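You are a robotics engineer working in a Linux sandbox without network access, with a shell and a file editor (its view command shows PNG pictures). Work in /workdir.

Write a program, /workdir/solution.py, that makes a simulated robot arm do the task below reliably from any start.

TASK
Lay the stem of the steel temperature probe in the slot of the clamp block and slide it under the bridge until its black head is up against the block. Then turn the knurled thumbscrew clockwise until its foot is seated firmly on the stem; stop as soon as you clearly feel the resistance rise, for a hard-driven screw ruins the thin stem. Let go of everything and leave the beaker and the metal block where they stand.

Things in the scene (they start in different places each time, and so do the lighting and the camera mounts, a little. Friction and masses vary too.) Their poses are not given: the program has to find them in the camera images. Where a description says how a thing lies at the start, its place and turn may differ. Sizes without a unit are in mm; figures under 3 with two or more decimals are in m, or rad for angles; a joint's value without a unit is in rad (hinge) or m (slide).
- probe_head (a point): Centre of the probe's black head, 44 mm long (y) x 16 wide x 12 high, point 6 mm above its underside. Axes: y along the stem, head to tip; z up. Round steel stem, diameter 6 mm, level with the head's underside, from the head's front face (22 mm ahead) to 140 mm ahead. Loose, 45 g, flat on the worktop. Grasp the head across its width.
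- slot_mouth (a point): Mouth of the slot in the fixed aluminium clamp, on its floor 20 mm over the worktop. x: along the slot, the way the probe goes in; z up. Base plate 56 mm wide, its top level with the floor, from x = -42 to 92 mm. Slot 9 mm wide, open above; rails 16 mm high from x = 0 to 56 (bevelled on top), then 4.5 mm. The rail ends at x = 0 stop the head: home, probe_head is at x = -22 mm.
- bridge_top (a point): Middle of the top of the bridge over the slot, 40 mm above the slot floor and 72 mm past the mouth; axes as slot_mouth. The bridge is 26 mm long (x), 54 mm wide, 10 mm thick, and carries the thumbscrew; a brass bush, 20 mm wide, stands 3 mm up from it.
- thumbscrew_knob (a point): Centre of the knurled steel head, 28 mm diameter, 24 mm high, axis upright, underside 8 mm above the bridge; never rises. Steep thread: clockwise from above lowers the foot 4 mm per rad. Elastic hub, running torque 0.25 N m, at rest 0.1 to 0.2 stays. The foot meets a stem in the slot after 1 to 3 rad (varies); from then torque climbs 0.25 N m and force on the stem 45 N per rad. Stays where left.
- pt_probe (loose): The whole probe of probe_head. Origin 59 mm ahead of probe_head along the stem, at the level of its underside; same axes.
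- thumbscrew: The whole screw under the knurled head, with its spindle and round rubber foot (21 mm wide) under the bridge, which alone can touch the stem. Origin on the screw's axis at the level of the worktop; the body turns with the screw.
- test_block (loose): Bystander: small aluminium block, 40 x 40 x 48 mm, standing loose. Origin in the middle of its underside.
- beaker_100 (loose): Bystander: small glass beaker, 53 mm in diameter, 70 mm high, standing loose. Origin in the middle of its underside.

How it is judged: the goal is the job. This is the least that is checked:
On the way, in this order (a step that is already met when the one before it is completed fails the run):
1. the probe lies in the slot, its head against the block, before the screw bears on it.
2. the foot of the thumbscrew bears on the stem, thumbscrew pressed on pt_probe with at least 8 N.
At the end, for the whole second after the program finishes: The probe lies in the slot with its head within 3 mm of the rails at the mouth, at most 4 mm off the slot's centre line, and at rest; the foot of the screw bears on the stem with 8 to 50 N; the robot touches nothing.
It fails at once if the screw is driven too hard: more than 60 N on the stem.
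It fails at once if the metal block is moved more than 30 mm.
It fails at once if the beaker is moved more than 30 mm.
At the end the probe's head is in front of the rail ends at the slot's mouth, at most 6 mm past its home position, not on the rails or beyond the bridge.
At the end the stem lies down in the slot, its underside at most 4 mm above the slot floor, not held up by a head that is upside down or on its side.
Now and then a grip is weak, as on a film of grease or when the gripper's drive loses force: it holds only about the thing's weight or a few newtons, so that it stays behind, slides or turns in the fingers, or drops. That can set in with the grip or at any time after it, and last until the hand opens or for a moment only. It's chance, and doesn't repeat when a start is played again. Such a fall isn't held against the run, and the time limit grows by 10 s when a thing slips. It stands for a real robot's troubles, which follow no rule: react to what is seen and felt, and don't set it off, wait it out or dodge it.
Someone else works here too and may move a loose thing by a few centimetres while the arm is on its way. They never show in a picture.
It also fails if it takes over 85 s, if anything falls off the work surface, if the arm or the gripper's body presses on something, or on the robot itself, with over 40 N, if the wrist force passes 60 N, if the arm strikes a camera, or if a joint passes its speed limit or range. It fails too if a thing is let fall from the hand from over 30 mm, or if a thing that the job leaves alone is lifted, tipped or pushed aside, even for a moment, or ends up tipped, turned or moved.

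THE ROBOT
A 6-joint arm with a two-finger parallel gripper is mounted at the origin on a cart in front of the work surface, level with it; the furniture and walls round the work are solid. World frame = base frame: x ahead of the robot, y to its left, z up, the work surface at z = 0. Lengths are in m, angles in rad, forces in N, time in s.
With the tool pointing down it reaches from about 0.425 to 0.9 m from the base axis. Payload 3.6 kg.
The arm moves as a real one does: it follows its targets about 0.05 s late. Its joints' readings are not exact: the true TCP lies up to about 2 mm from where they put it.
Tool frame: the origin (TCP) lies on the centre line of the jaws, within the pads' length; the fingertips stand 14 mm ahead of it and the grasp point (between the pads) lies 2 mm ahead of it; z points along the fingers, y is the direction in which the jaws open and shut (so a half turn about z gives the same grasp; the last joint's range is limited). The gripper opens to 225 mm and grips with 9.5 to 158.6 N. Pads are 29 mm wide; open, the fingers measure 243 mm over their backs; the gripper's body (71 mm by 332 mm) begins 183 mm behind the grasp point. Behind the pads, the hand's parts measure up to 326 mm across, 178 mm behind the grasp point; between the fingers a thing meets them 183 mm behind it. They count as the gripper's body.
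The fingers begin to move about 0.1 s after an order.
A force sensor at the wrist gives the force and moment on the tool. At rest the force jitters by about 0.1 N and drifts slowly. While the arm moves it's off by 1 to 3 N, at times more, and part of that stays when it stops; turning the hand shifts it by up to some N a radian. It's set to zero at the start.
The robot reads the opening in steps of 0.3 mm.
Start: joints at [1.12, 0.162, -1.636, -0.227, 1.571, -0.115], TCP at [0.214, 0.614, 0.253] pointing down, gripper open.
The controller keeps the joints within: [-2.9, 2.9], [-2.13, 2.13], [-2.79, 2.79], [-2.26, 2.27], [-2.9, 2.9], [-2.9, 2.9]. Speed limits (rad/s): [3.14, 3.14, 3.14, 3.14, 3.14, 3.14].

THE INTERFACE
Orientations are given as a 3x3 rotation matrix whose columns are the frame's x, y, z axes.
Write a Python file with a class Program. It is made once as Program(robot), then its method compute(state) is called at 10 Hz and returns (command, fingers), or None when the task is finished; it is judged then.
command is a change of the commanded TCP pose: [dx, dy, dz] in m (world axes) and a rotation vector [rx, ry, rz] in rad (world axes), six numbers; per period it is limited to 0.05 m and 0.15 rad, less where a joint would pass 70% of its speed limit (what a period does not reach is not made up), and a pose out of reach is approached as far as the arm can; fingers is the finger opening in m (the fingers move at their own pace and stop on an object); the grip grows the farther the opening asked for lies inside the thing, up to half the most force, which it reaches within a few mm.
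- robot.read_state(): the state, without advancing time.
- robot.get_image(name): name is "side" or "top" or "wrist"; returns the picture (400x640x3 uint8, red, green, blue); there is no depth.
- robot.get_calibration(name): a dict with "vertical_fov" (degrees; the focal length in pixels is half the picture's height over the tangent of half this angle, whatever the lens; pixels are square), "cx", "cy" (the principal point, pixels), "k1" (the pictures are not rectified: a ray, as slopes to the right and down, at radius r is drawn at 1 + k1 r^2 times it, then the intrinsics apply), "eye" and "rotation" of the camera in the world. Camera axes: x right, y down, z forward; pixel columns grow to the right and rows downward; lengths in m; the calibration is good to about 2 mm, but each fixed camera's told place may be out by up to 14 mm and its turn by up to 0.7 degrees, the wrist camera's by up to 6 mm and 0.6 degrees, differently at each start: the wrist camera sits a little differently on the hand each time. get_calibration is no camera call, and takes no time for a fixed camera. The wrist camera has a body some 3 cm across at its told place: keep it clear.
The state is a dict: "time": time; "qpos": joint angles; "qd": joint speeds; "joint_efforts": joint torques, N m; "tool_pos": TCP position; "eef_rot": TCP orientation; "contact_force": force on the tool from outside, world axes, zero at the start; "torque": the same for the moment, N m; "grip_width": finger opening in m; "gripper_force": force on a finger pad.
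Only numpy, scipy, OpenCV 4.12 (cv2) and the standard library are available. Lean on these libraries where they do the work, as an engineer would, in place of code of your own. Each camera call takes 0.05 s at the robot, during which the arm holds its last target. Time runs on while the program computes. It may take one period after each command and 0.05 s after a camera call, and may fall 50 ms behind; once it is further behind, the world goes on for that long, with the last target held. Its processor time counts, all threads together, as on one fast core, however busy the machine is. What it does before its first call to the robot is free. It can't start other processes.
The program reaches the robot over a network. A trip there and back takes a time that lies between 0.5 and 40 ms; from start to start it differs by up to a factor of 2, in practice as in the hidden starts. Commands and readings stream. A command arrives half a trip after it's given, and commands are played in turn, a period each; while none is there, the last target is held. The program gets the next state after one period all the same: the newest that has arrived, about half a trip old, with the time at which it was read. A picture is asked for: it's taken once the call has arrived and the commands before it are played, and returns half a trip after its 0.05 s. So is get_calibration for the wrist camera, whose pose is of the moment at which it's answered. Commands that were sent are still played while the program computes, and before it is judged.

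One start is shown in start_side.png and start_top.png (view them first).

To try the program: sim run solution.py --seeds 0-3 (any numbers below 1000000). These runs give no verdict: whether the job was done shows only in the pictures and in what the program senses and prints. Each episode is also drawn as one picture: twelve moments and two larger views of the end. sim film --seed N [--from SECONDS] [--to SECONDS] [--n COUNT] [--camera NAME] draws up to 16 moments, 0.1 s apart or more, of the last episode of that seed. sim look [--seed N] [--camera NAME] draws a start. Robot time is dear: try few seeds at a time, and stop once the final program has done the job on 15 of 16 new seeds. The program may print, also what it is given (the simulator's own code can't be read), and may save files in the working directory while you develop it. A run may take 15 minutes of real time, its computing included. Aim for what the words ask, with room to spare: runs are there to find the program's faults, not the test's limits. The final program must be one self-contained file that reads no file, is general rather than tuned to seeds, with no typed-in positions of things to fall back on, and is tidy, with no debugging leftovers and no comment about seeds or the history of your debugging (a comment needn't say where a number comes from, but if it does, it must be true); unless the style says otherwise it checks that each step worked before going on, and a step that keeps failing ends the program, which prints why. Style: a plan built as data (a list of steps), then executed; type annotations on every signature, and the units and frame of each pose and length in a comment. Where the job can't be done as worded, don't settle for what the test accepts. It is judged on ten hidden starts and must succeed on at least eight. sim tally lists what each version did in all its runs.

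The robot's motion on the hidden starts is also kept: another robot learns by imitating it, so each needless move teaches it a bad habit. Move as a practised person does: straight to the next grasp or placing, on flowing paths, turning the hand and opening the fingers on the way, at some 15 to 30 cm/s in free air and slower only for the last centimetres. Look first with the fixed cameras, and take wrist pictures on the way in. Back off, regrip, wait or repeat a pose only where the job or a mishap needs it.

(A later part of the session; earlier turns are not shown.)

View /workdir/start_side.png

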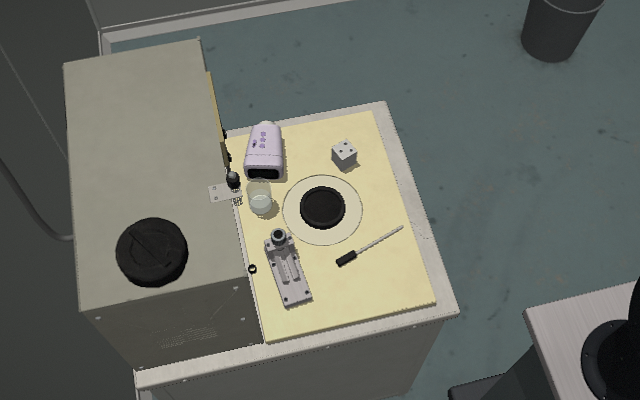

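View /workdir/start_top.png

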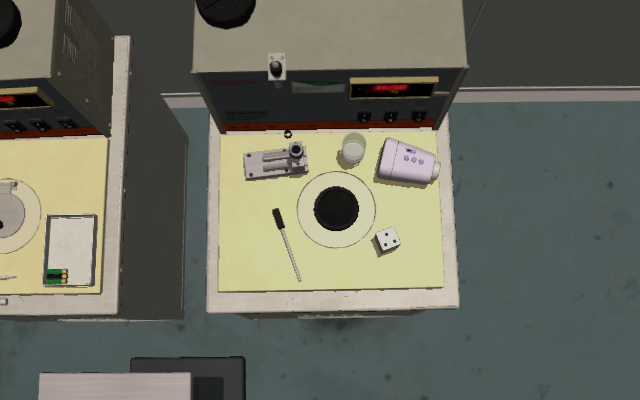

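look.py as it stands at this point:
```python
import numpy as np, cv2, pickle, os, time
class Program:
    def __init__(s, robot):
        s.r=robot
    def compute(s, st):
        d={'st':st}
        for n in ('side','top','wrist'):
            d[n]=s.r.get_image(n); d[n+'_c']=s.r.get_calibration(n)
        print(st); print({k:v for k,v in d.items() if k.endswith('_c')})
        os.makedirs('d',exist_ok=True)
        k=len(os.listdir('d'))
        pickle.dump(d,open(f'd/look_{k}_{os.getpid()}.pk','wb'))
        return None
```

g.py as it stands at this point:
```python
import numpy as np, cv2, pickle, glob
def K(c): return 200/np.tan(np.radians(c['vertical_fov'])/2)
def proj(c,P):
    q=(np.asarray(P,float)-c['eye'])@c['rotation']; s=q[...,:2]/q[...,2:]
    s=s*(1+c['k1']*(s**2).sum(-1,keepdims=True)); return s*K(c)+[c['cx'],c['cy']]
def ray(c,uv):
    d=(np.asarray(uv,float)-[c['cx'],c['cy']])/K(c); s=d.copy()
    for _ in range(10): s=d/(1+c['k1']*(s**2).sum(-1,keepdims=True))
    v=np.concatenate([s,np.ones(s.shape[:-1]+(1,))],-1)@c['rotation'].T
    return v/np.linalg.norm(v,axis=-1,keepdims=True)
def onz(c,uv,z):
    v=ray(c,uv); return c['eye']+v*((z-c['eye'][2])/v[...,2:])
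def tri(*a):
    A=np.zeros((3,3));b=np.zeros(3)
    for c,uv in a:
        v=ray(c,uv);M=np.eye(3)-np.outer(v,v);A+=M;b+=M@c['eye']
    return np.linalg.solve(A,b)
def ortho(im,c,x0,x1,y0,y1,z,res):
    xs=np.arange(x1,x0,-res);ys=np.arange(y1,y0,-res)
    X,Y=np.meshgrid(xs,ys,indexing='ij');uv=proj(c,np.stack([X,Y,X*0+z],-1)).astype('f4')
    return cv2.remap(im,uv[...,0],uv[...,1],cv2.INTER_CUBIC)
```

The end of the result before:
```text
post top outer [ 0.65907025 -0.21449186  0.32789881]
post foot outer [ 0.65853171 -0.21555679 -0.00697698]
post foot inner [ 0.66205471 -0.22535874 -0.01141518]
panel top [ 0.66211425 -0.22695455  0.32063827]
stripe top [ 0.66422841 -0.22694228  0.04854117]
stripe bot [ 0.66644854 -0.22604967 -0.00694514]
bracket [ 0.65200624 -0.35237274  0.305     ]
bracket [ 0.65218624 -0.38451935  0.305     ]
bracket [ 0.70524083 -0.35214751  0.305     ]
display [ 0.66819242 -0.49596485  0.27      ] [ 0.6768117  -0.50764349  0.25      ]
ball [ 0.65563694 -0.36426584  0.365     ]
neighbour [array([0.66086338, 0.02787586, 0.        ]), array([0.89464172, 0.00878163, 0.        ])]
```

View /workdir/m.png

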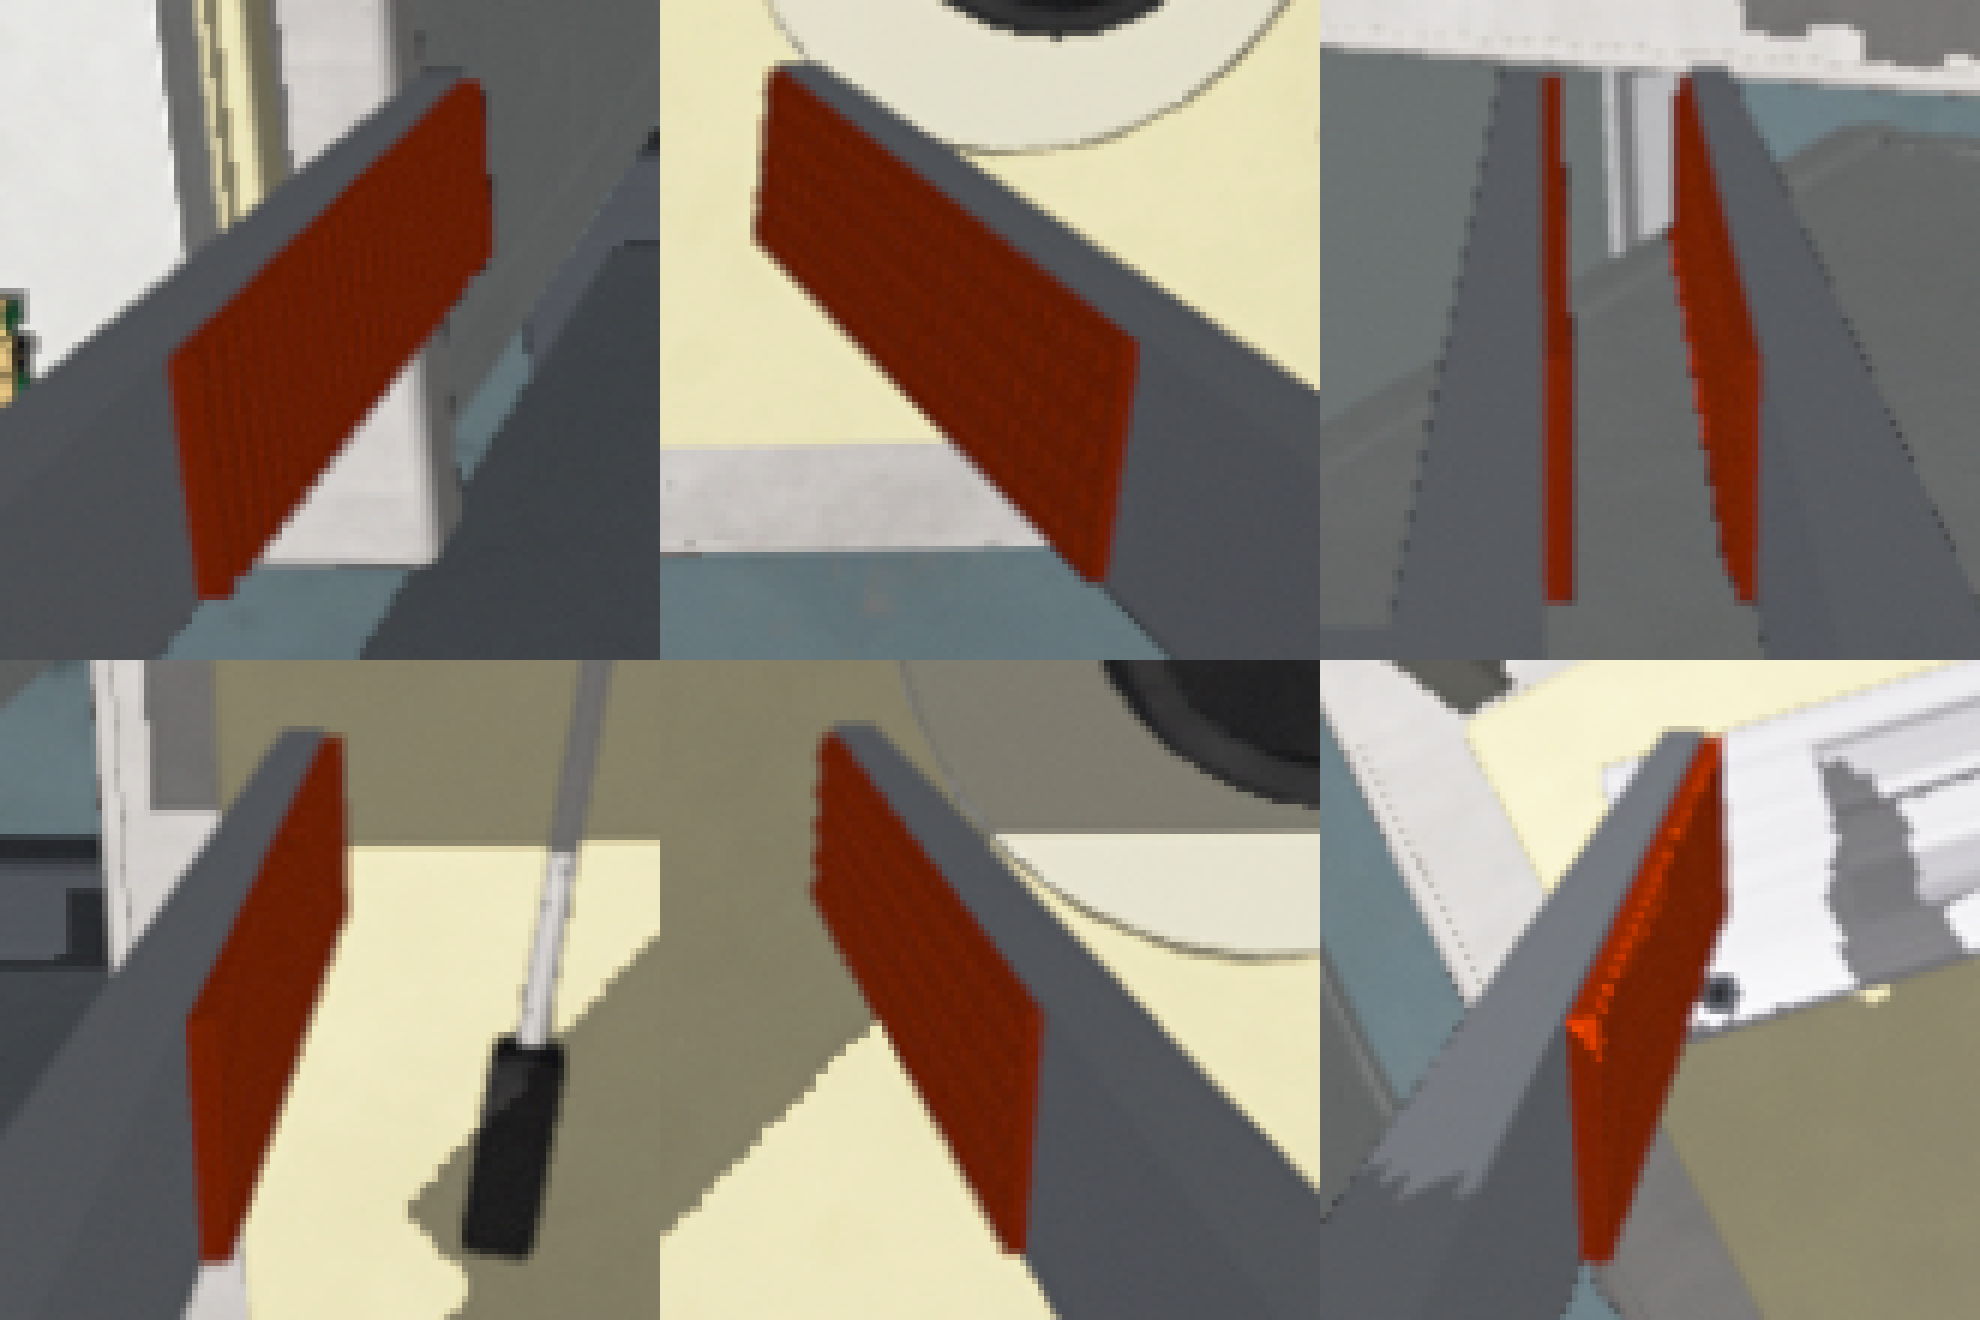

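```bash
cd /workdir; rm d/look*; cat > look.py <<'E'
import pickle, time
class Program:
    def __init__(s, robot): s.r=robot
    def compute(s, st):
        d={'st':st}
        for n in ('side','top','wrist'):
            d[n]=s.r.get_image(n); d[n+'_c']=s.r.get_calibration(n)
        name='%.6f'%d['top_c']['cx']; print(name)
        pickle.dump(d,open(f'd/look_{name}.pk','wb'))
E
sim run look.py --seeds 0-23 > o.txt; python3 - <<'E'
import re,os
t=open('/workdir/o.txt').read()
for s,n in re.findall(r'seed (\d+): ran.*?printed:\s+([\d.]+)',t,re.S): os.rename(f'/workdir/d/look_{n}.pk',f'/workdir/d/s{s}.pk')
from g import *
I=[]
for s in range(24):
    d=pickle.load(open(f'd/s{s}.pk','rb'));I.append(ortho(d['top'],d['top_c'],.28,.70,-.6,-.17,0.01,.00135)[...,::-1])
cv2.imwrite('m.png',np.vstack([np.hstack(I[i:i+6]) for i in range(0,24,6)]))
I=[]
for s in range(24):
    d=pickle.load(open(f'd/s{s}.pk','rb'));I.append(ortho(d['side'],d['side_c'],.28,.70,-.6,-.17,0.01,.00135)[...,::-1])
cv2.imwrite('m2.png',np.vstack([np.hstack(I[i:i+6]) for i in range(0,24,6)]))
E
```

View /workdir/m.png

View /workdir/m2.png

```text
Traceback (most recent call last):
  File "<stdin>", line 3, in <module>
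FileNotFoundError: [Errno 2] No such file or directory: '/workdir/d/look_323.683222.pk' -> '/workdir/d/s1.pk'
```

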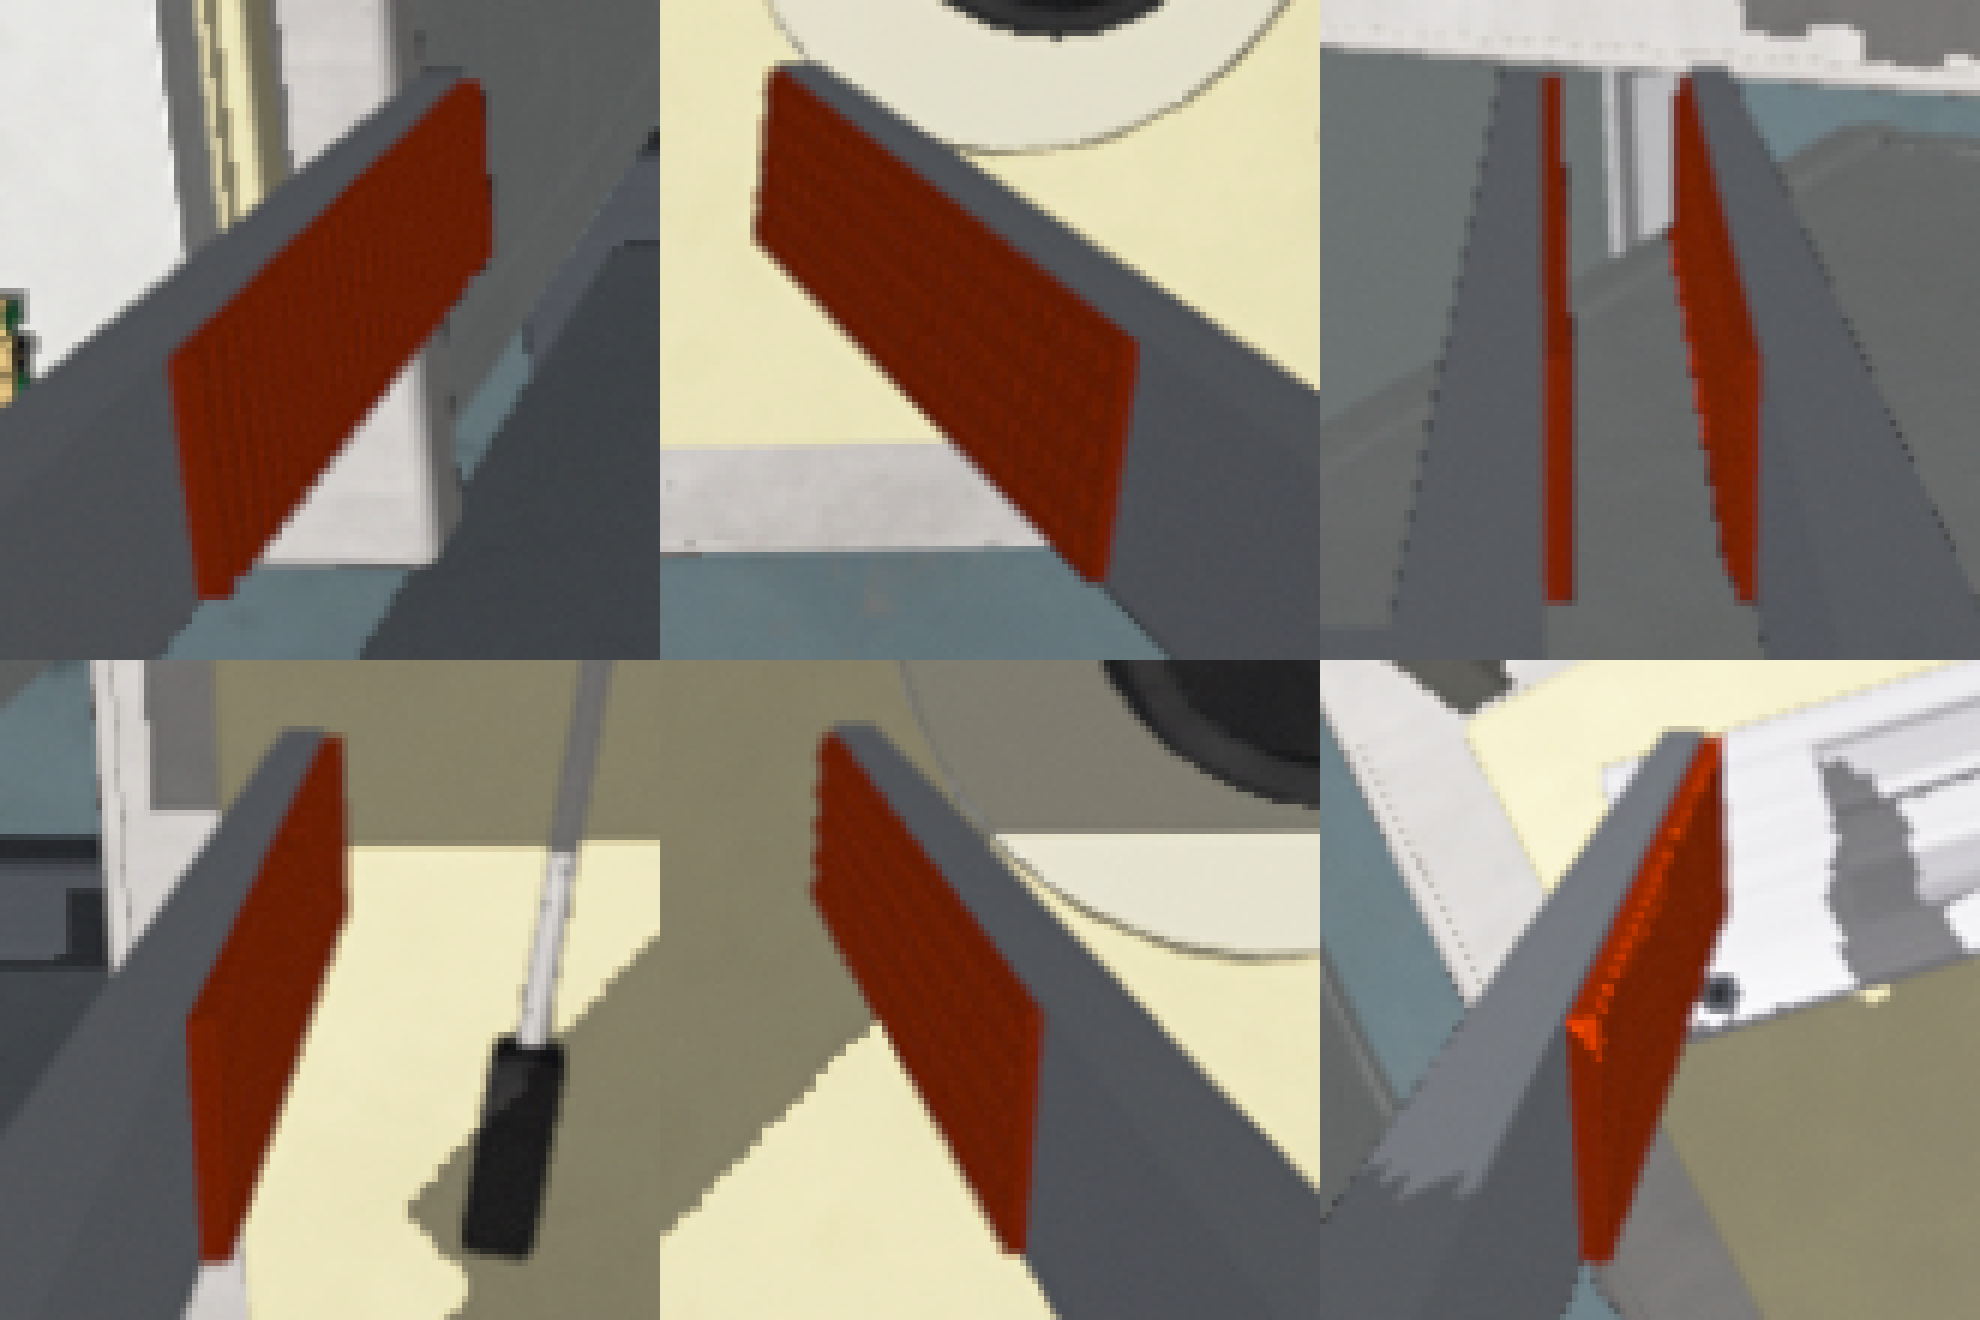

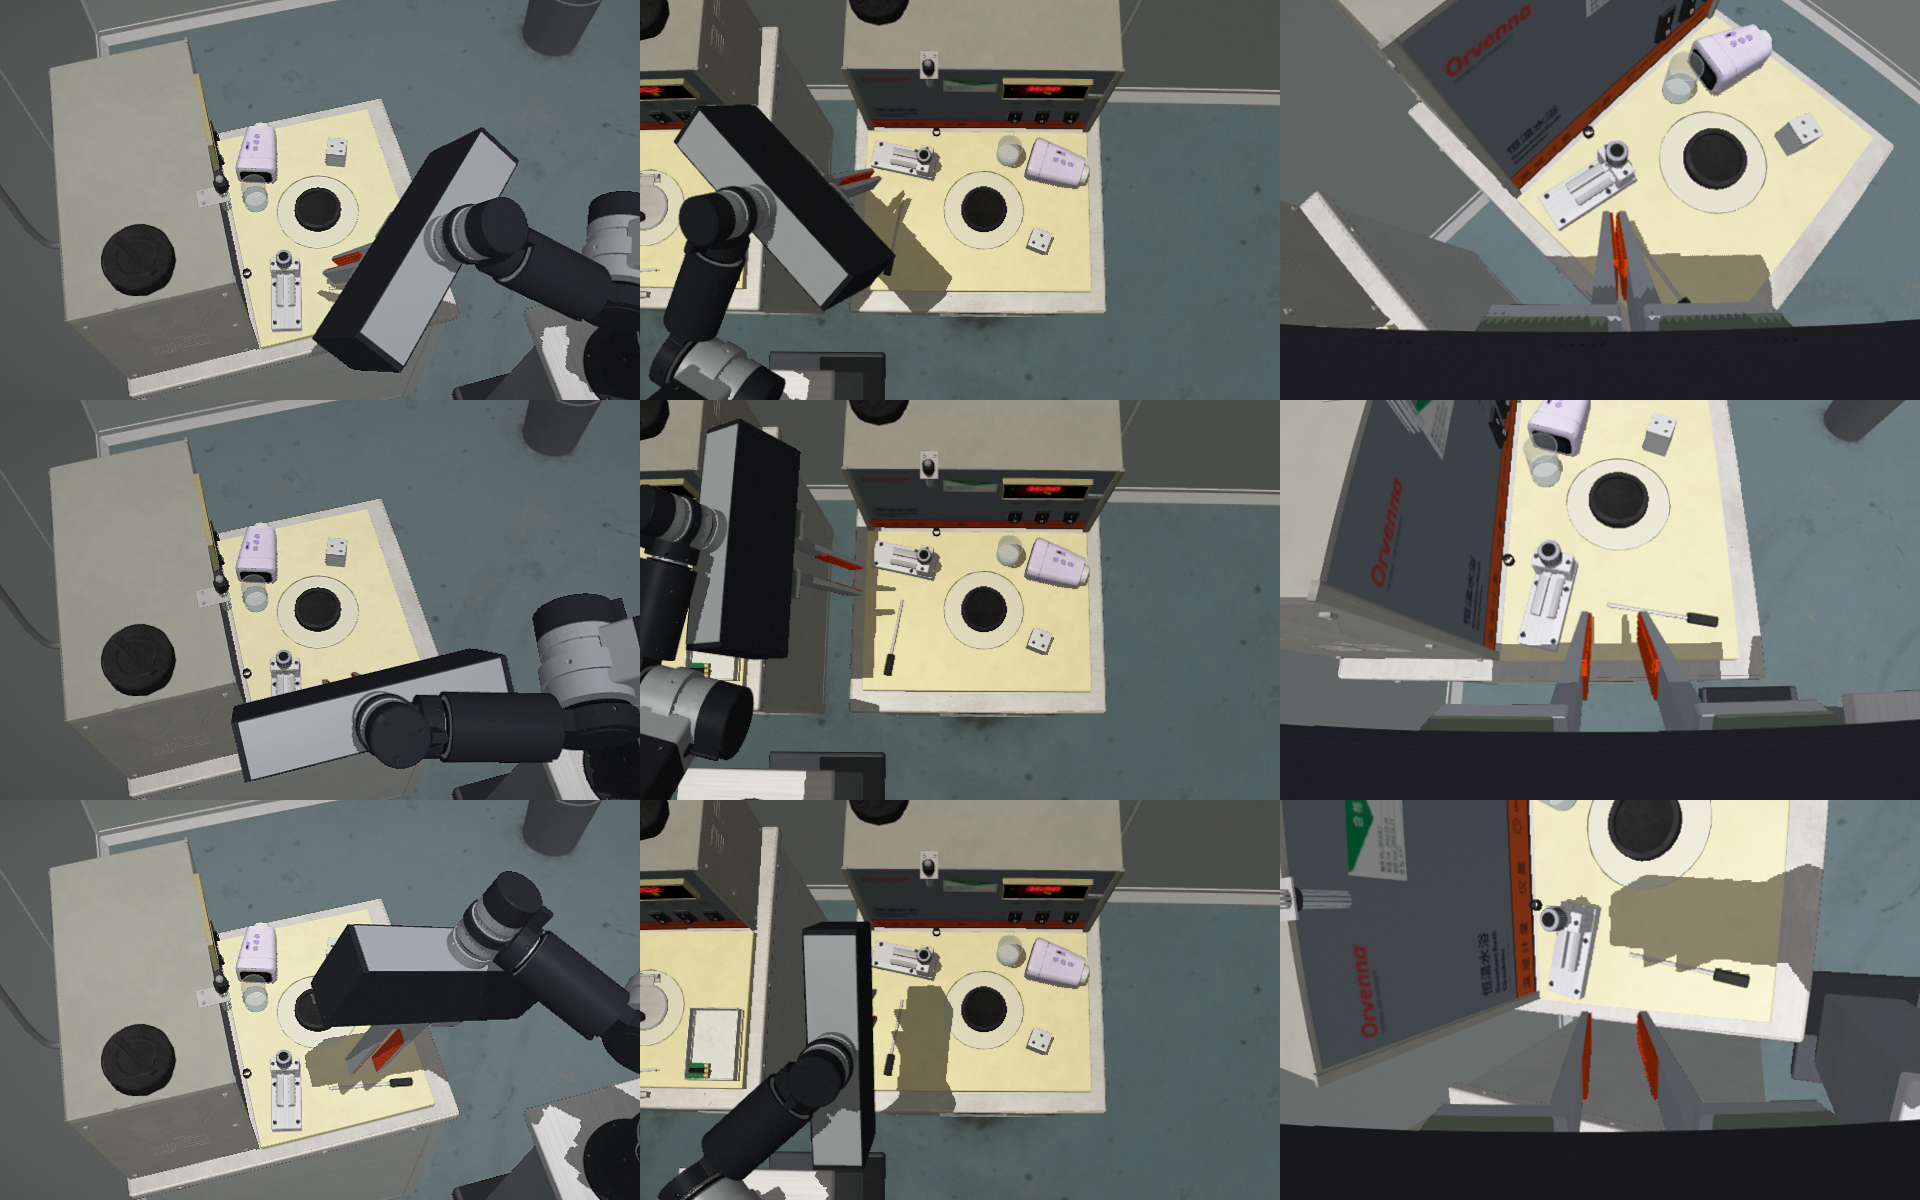

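```bash
cd /workdir; rm -f d/s*.pk d/look*; sed -i "s/d\['top_c'\]\['cx'\]/d['top_c']['eye'][0]/" look.py
sim run look.py --seeds 0-23 > o.txt; python3 - <<'E'
import re,os
t=open('/workdir/o.txt').read()
for s,n in re.findall(r'seed (\d+): ran.*?printed:\s+([\d.]+)',t,re.S): os.rename(f'/workdir/d/look_{n}.pk',f'/workdir/d/s{s}.pk')
from g import *
for cam,f in (('top','m.png'),('side','m2.png')):
  I=[]
  for s in range(24):
    d=pickle.load(open(f'd/s{s}.pk','rb'));I.append(ortho(d[cam],d[cam+'_c'],.28,.70,-.6,-.17,0.01,.00135)[...,::-1])
    if cam=='top' and s<8: print(d['top_c']['eye'].round(3),d['side_c']['eye'].round(3),d['wrist_c']['eye'].round(4),d['wrist_c']['vertical_fov'],d['st']['tool_pos'].round(4))
  cv2.imwrite(f,np.vstack([np.hstack(I[i:i+6]) for i in range(0,24,6)]))
E
```

View /workdir/m.png

View /workdir/m2.png

```text
[ 0.232 -0.42   1.369] [0.617 0.166 1.228] [0.2367 0.7032 0.5336] 60.10582130471477 [0.2141 0.6135 0.252 ]
[ 0.222 -0.428  1.358] [0.635 0.17  1.253] [0.2367 0.7032 0.5336] 60.10582130471477 [0.2141 0.6135 0.252 ]
[ 0.215 -0.439  1.396] [0.642 0.17  1.249] [0.2367 0.7032 0.5336] 60.10582130471477 [0.2141 0.6135 0.252 ]
[ 0.23  -0.439  1.389] [0.617 0.171 1.247] [0.2367 0.7032 0.5336] 60.10582130471477 [0.2141 0.6135 0.252 ]
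[ 0.226 -0.431  1.351] [0.624 0.169 1.253] [0.2367 0.7032 0.5336] 60.10582130471477 [0.2141 0.6135 0.252 ]
[ 0.203 -0.432  1.383] [0.642 0.159 1.243] [0.2367 0.7032 0.5336] 60.10582130471477 [0.2141 0.6135 0.252 ]
[ 0.207 -0.449  1.39 ] [0.617 0.169 1.259] [0.2367 0.7032 0.5336] 60.10582130471477 [0.2141 0.6135 0.252 ]
[ 0.221 -0.423  1.357] [0.617 0.152 1.228] [0.2367 0.7032 0.5336] 60.10582130471477 [0.2141 0.6135 0.252 ]
```

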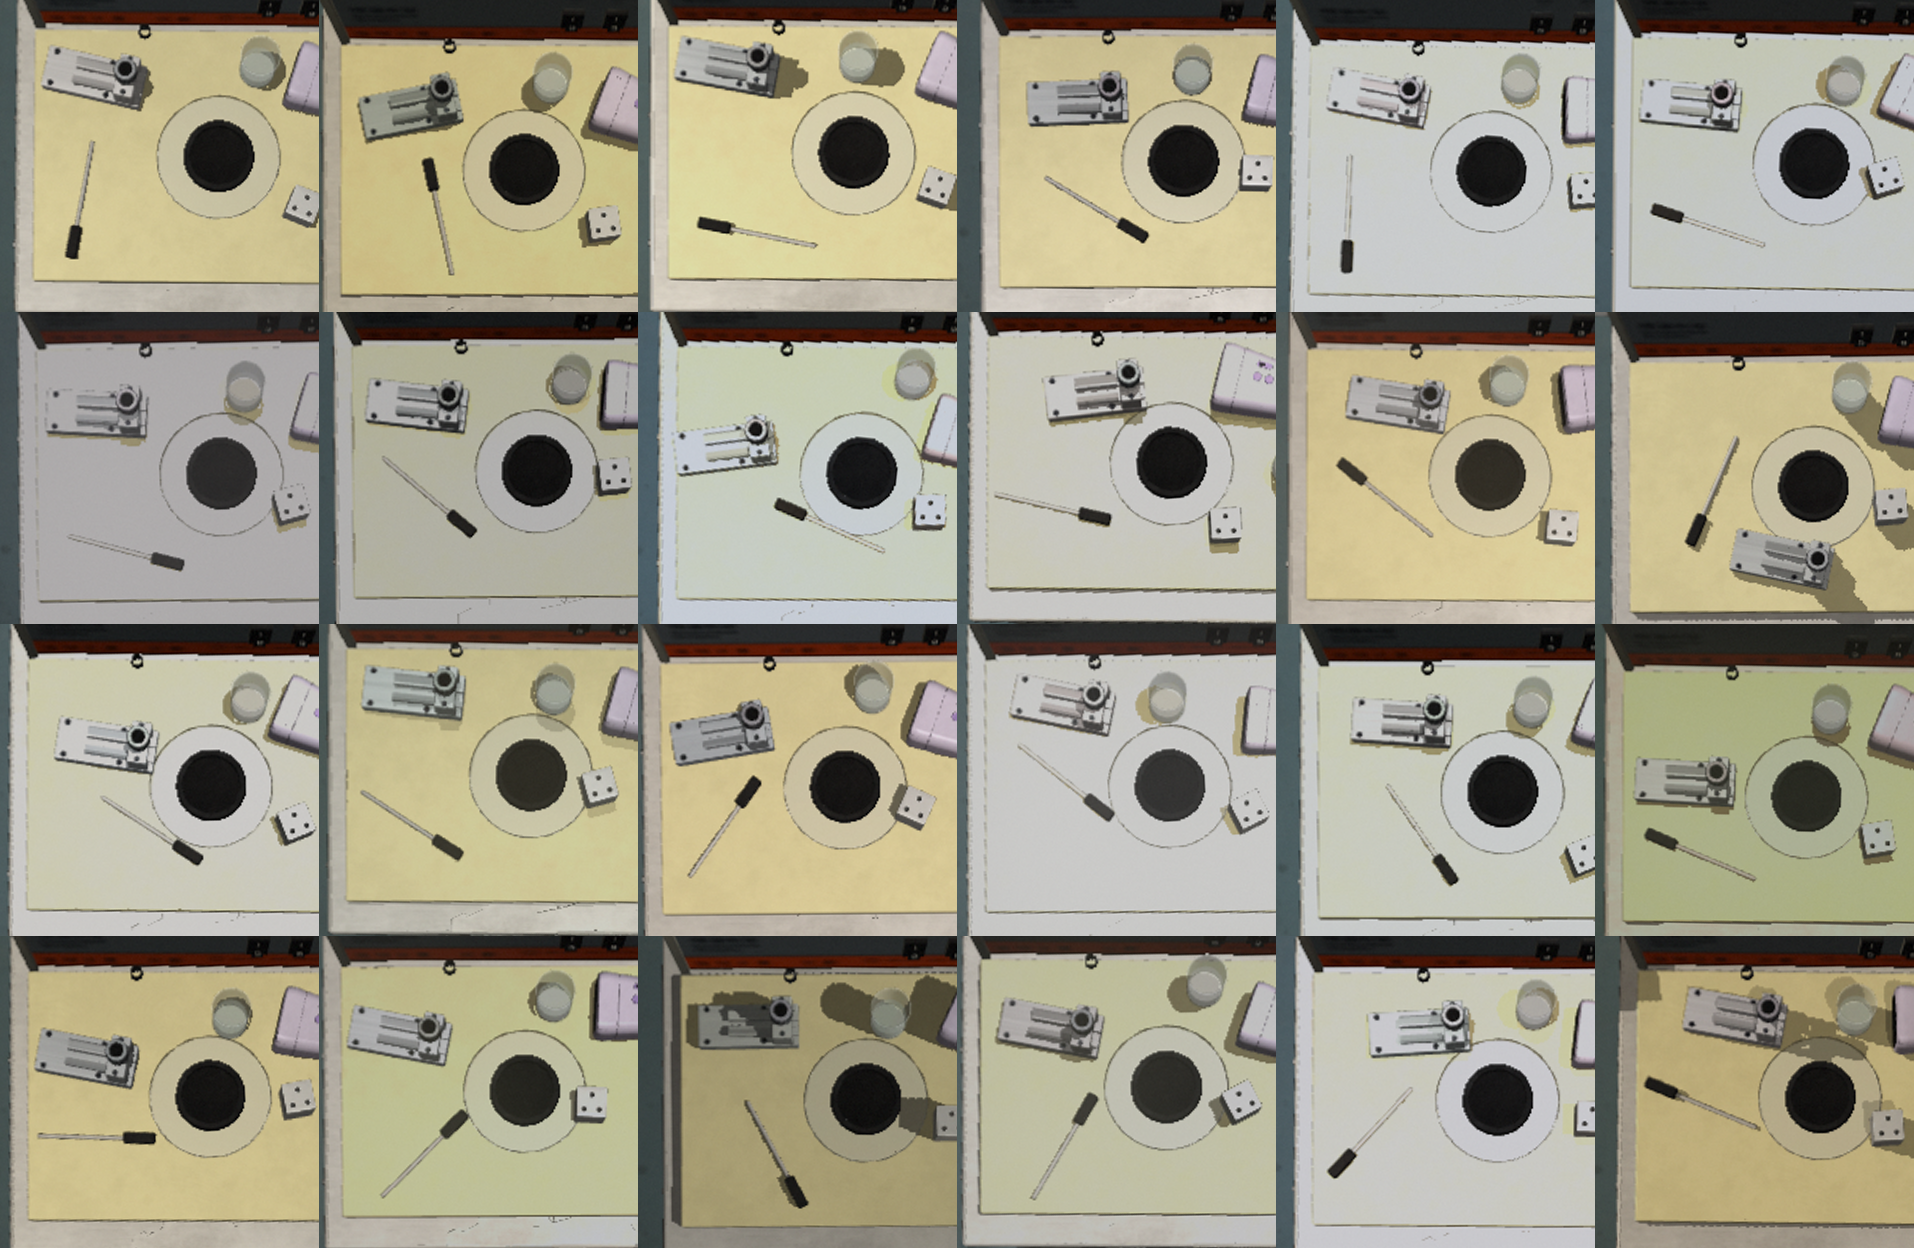

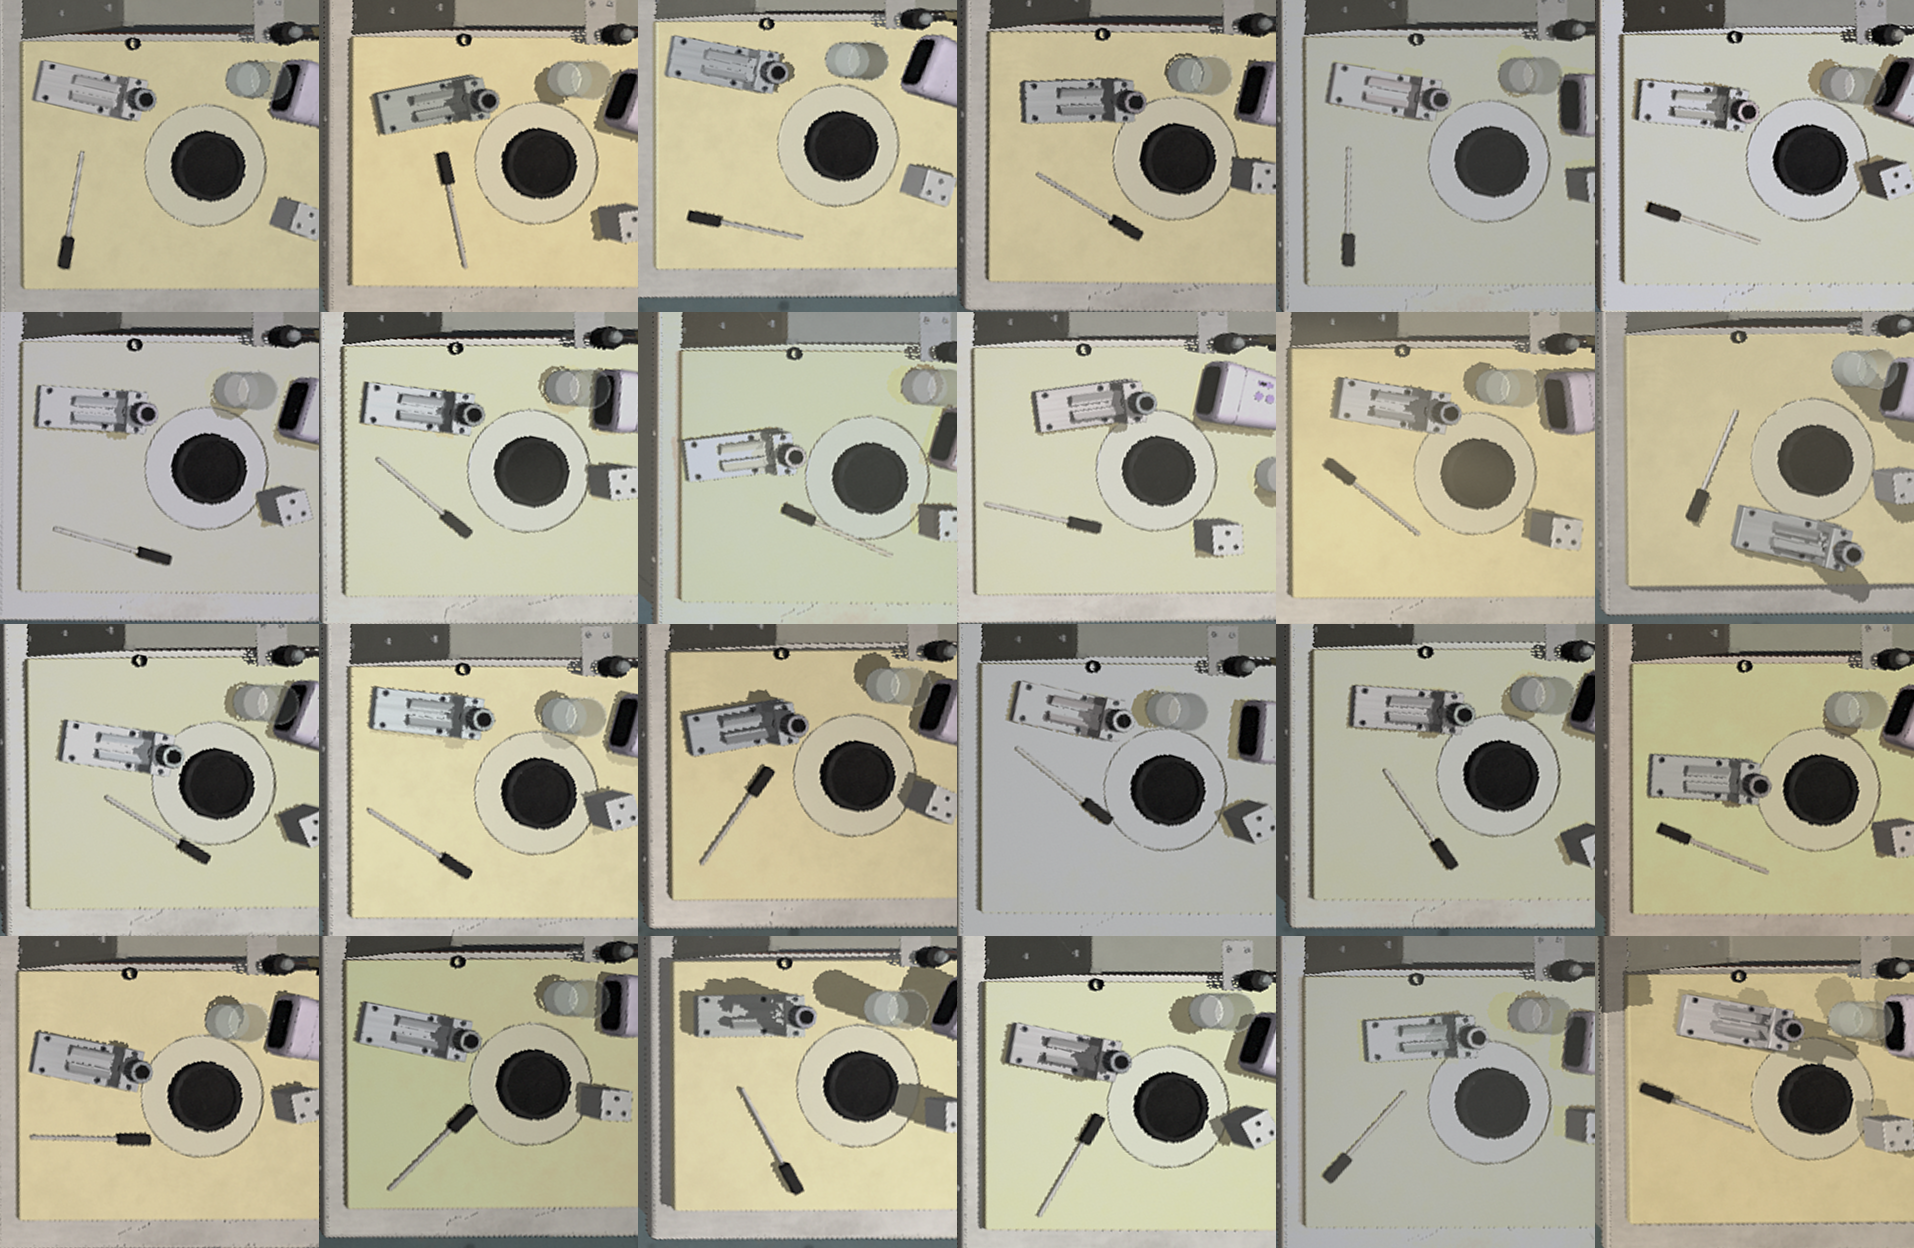

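```bash
cd /workdir; cat > feas.py <<'E'
import numpy as np
from scipy.spatial.transform import Rotation as Ro
H,L2,L3,D4,D5,D6=.2799,.4294,.34454,.07479,.2409,.37378
LO=np.array([-2.9,-2.13,-2.79,-2.26,-2.9,-2.9]);HI=np.array([2.9,2.13,2.79,2.27,2.9,2.9])
def ik(p,R):
    z=R[:,2];W=p-D6*z;r=np.hypot(*W[:2])
    if r<D4: return np.full(6,9.)
    q1=np.arctan2(W[1],W[0])-np.arcsin(D4/r)
    x1=np.array([np.cos(q1),np.sin(q1),0]);y1=np.array([-np.sin(q1),np.cos(q1),0])
    q5=np.arccos(-z@y1);a=np.arctan2(-z[2],z@x1)
    u,v=W@x1-D5*np.sin(a),W[2]-H-D5*np.cos(a)
    q3=-np.arccos(np.clip((u*u+v*v-L2**2-L3**2)/(2*L2*L3),-1,1))
    q2=np.arctan2(u,v)-np.arctan2(L3*np.sin(-q3),L2+L3*np.cos(q3))
    z4=np.sin(a)*x1+[0,0,np.cos(a)]
    return np.array([q1,q2,q3,a-q2+q3,q5,np.arctan2(-z4@R[:,1],z4@R[:,0])])
def T(yaw,pitch=0,roll=0):
    return Ro.from_euler('z',yaw).as_matrix()@np.diag([1.,-1,-1])@Ro.from_euler('yx',[pitch,roll]).as_matrix()
G=np.array([(x,y,z) for x in(-.0355,0,.0355) for y in np.linspace(-.166,.166,35) for z in np.linspace(-.176,-.30,6)]+[(.092+a,-.01,-.281+b) for a in(-.02,.02) for b in (-.02,.02)])
BOX=np.array([[[.659,-.70,-1],[1,-.2145,.33]],[[.64,-.387,.24],[.7,-.343,.39]],[[.659,.022,-1],[1,.5,.33]]])
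def clr(p,R):
    X=(G@R.T+p)[:,None];d=np.maximum(BOX[:,0]-X,X-BOX[:,1])
    return (np.linalg.norm(np.maximum(d,0),axis=2)+np.minimum(d.max(2),0)).min()
def marg(p,R):
    q=ik(p,R);return np.minimum(q-LO,HI-q)[:5].min()
if __name__=='__main__':
  import pickle
  for s in pickle.load(open('d/ex2.pk','rb'))[0][::50]: print((ik(s['tool_pos'],s['eef_rot'])-s['qpos']).round(4))
  for mx,my,yaw in [(.592,-.271,-102),(.61,-.27,-104),(.61,-.27,-90),(.60,-.31,-104),(.59,-.315,-82),(.60,-.27,-77),(.57,-.3,-77),(.57,-.3,-100),(.55,-.3,-90),(.52,-.27,-80)]:
    print('clamp',mx,my,yaw);yaw=np.radians(yaw);ax=np.array([np.cos(yaw),np.sin(yaw),0])
    for ph in (0,10,20,25,30,35,40,45,50):
      row=[]
      for s,h in((-.088,.02),(-.088,0),(-.055,0),(-.022,0)):
        ok=[]
        for th in range(-10,45):
          R=T(yaw,np.radians(ph),np.radians(th));Rp=T(yaw,0,np.radians(th))
          p=np.array([mx,my,.026+h])+ax*s-.002*Rp[:,2]-.014*R[:,2]
          if clr(p,R)>.008 and marg(p,R)>.03: ok.append(th)
        row.append(f'{ok[0]:3d}..{ok[-1]:3d}' if ok else '   --   ')
      print('  pitch',ph,row)
  for hx,hy in[(.37,-.26),(.36,-.38),(.42,-.27),(.42,-.33),(.47,-.26),(.48,-.32),(.44,-.37)]:
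    print(hx,hy,[max([-1]+[ph for ph in range(0,55,5) if all(clr(p,R)>.01 and marg(p,R)>.03 for R in[T(np.radians(y),np.radians(ph))] for p in[np.array([hx,hy,.02])])]) for y in range(-180,180,30)])
E
python3 feas.py
```

```text
[ 0.  0.  0.  0.  0. -0.]
[ 0. -0.  0.  0. -0. -0.]
[ 0.  0.  0.  0.  0. -0.]
[ 0.  0.  0. -0. -0. -0.]
[-0.  0.  0.  0.  0.  0.]
clamp 0.592 -0.271 -102
  pitch 0 [' 30.. 30', '   --   ', '   --   ', ' 30.. 30']
  pitch 10 [' 19.. 28', ' 19.. 27', '   --   ', '   --   ']
  pitch 20 ['-10.. 29', ' -7.. 27', ' 19.. 27', '   --   ']
  pitch 25 ['-10.. 30', '-10.. 28', ' -2.. 27', '   --   ']
  pitch 30 ['-10.. 31', '-10.. 30', '-10.. 28', ' 20.. 27']
  pitch 35 ['   --   ', '   --   ', '-10.. 30', ' -1.. 28']
  pitch 40 ['   --   ', '   --   ', '-10.. 32', '-10.. 29']
  pitch 45 ['   --   ', '   --   ', '   --   ', '-10.. 32']
  pitch 50 ['   --   ', '   --   ', '   --   ', '-10.. 35']
clamp 0.61 -0.27 -104
  pitch 0 ['   --   ', '   --   ', '   --   ', '   --   ']
  pitch 10 [' 22.. 30', ' 22.. 29', '   --   ', '   --   ']
  pitch 20 ['-10.. 31', ' -6.. 30', ' 22.. 29', '   --   ']
  pitch 25 ['-10.. 32', '-10.. 31', '  5.. 30', '   --   ']
  pitch 30 ['-10.. 34', '-10.. 33', '-10.. 31', ' 23.. 29']
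  pitch 35 ['   --   ', '   --   ', '-10.. 33', '  7.. 31']
  pitch 40 ['   --   ', '   --   ', '-10.. 36', '-10.. 33']
  pitch 45 ['   --   ', '   --   ', '   --   ', '-10.. 36']
  pitch 50 ['   --   ', '   --   ', '   --   ', '-10.. 40']
clamp 0.61 -0.27 -90
  pitch 0 [' 32.. 32', '   --   ', ' 32.. 32', ' 32.. 34']
  pitch 10 [' -6.. 28', ' -6.. 26', '   --   ', '   --   ']
  pitch 20 ['-10.. 25', '-10.. 24', ' -5.. 24', '   --   ']
  pitch 25 ['-10.. 24', '-10.. 23', '-10.. 23', ' -5.. 22']
  pitch 30 ['-10.. 24', '-10.. 23', '-10.. 22', ' -6.. 21']
  pitch 35 ['   --   ', '   --   ', '-10.. 22', '-10.. 21']
  pitch 40 ['   --   ', '   --   ', '   --   ', '-10.. 21']
  pitch 45 ['   --   ', '   --   ', '   --   ', '-10.. 21']
  pitch 50 ['   --   ', '   --   ', '   --   ', '   --   ']
clamp 0.6 -0.31 -104
  pitch 0 ['   --   ', '   --   ', '   --   ', '   --   ']
  pitch 10 ['   --   ', '   --   ', '   --   ', '   --   ']
  pitch 20 [' 29.. 30', ' 29.. 29', '   --   ', '   --   ']
  pitch 25 [' 14.. 31', ' 14.. 29', '   --   ', '   --   ']
  pitch 30 [' -5.. 32', ' -5.. 31', '   --   ', '   --   ']
  pitch 35 ['-10.. 34', '-10.. 32', ' 16.. 30', '   --   ']
  pitch 40 ['-10.. 36', '-10.. 35', ' -2.. 32', '   --   ']
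  pitch 45 ['   --   ', '   --   ', '-10.. 35', ' 21.. 32']
  pitch 50 ['   --   ', '   --   ', '-10.. 39', '  5.. 35']
clamp 0.59 -0.315 -82
  pitch 0 [' 26.. 36', ' 26.. 35', ' 27.. 38', ' 28.. 41']
  pitch 10 [' 24.. 28', ' 24.. 26', ' 25.. 28', ' 26.. 30']
  pitch 20 ['-10.. 21', '-10.. 20', '   --   ', '   --   ']
  pitch 25 ['-10.. 19', '-10.. 17', '-10.. 18', '   --   ']
  pitch 30 ['-10.. 17', '-10.. 15', '-10.. 16', '   --   ']
  pitch 35 ['-10.. 15', '-10.. 14', '-10.. 13', '-10.. 13']
  pitch 40 [' 14.. 14', '   --   ', '-10.. 12', '-10.. 11']
  pitch 45 ['   --   ', '   --   ', '-10.. 10', '-10..  9']
  pitch 50 ['   --   ', '   --   ', '   --   ', '-10..  7']
clamp 0.6 -0.27 -77
  pitch 0 [' -7.. 36', ' -7.. 34', ' 28.. 38', ' 30.. 41']
  pitch 10 [' -9.. 27', ' -9.. 25', ' -8.. 27', ' 28.. 29']
  pitch 20 ['-10.. 20', '-10.. 19', '-10.. 20', ' -8.. 21']
  pitch 25 ['  0.. 18', '  0.. 16', '-10.. 17', ' -9.. 18']
  pitch 30 [' 11.. 16', ' 11.. 14', '-10.. 14', '-10.. 15']
  pitch 35 [' 14.. 14', '   --   ', ' 11.. 12', '-10.. 12']
  pitch 40 ['   --   ', '   --   ', '   --   ', ' -2..  9']
  pitch 45 ['   --   ', '   --   ', '   --   ', '   --   ']
  pitch 50 ['   --   ', '   --   ', '   --   ', '   --   ']
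clamp 0.57 -0.3 -77
  pitch 0 [' 19.. 38', ' 19.. 36', ' 21.. 40', ' 23.. 44']
  pitch 10 ['-10.. 26', '-10.. 24', ' 19.. 27', ' 21.. 29']
  pitch 20 ['-10.. 19', '-10.. 17', '-10.. 18', ' 19.. 19']
  pitch 25 ['-10.. 16', '-10.. 14', '-10.. 15', '   --   ']
  pitch 30 [' -8.. 13', ' -8.. 11', '-10.. 11', '-10.. 12']
  pitch 35 ['  4.. 10', '  4..  9', '-10..  9', '-10..  9']
  pitch 40 ['  4..  8', '  4..  7', '  1..  6', '-10..  6']
  pitch 45 ['  5..  6', '  5..  5', '  4..  4', '-10..  3']
  pitch 50 ['   --   ', '   --   ', '   --   ', '   --   ']
clamp 0.57 -0.3 -100
  pitch 0 [' 26.. 29', ' 26.. 28', ' 26.. 29', ' 25.. 30']
  pitch 10 [' 26.. 27', ' 26.. 26', ' 26.. 26', '   --   ']
  pitch 20 ['  8.. 26', '  8.. 25', '   --   ', '   --   ']
  pitch 25 ['-10.. 26', '-10.. 25', '   --   ', '   --   ']
  pitch 30 ['-10.. 27', '-10.. 26', '  9.. 24', '   --   ']
  pitch 35 ['-10.. 28', '-10.. 27', '-10.. 25', '   --   ']
  pitch 40 ['-10.. 30', '-10.. 29', '-10.. 26', ' 13.. 24']
  pitch 45 ['   --   ', '   --   ', '-10.. 28', '-10.. 26']
  pitch 50 ['   --   ', '   --   ', '-10.. 31', '-10.. 28']
clamp 0.55 -0.3 -90
  pitch 0 [' 18.. 30', ' 18.. 29', ' 18.. 30', ' 18.. 33']
  pitch 10 [' 18.. 25', ' 18.. 23', ' 18.. 24', ' 18.. 25']
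  pitch 20 ['-10.. 21', '-10.. 19', ' 18.. 20', ' 19.. 20']
  pitch 25 ['-10.. 20', '-10.. 18', '-10.. 18', ' 18.. 18']
  pitch 30 ['-10.. 19', '-10.. 17', '-10.. 17', '   --   ']
  pitch 35 ['-10.. 18', '-10.. 17', '-10.. 16', '-10.. 15']
  pitch 40 [' 16.. 18', ' 16.. 17', '-10.. 15', '-10.. 14']
  pitch 45 [' 18.. 19', '   --   ', '-10.. 15', '-10.. 13']
  pitch 50 ['   --   ', '   --   ', '   --   ', '-10.. 13']
clamp 0.52 -0.27 -80
  pitch 0 ['-10.. 25', '-10.. 24', '  9.. 29', ' 10.. 36']
  pitch 10 ['-10.. 18', '-10.. 18', '-10.. 21', '  9.. 23']
  pitch 20 ['-10.. 14', '-10.. 14', '-10.. 14', '-10.. 15']
  pitch 25 [' -7.. 13', ' -7.. 12', '-10.. 12', '-10.. 12']
  pitch 30 [' -3.. 11', ' -3.. 10', '-10..  9', '-10..  9']
  pitch 35 [' -3.. 10', ' -3..  8', ' -3..  7', '-10..  7']
  pitch 40 [' -2..  8', ' -2..  7', ' -4..  5', '-10..  4']
  pitch 45 [' -3..  7', ' -3..  6', ' -4..  4', ' -4..  2']
  pitch 50 [' -4..  7', ' -4..  5', ' -3..  3', ' -3..  0']
0.37 -0.26 [50, 40, 50, 15, 5, 5, 10, 50, 50, 50, 50, 40]
0.36 -0.38 [50, 45, 50, 25, 15, 15, 30, 50, 50, 50, 50, 45]
0.42 -0.27 [40, 20, 50, 40, 15, 10, 15, 50, 50, 50, 25, 25]
0.42 -0.33 [40, 20, 25, 35, 20, 20, 25, 50, 50, 50, 15, 25]
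0.47 -0.26 [25, 10, 5, 50, 20, 20, 20, 50, 50, 50, 5, 15]
0.48 -0.32 [20, 10, -1, 50, 25, 20, 30, 50, 50, 50, 0, 10]
0.44 -0.37 [30, 20, 10, 35, 20, 20, 35, 50, 50, 50, 10, 20]
```

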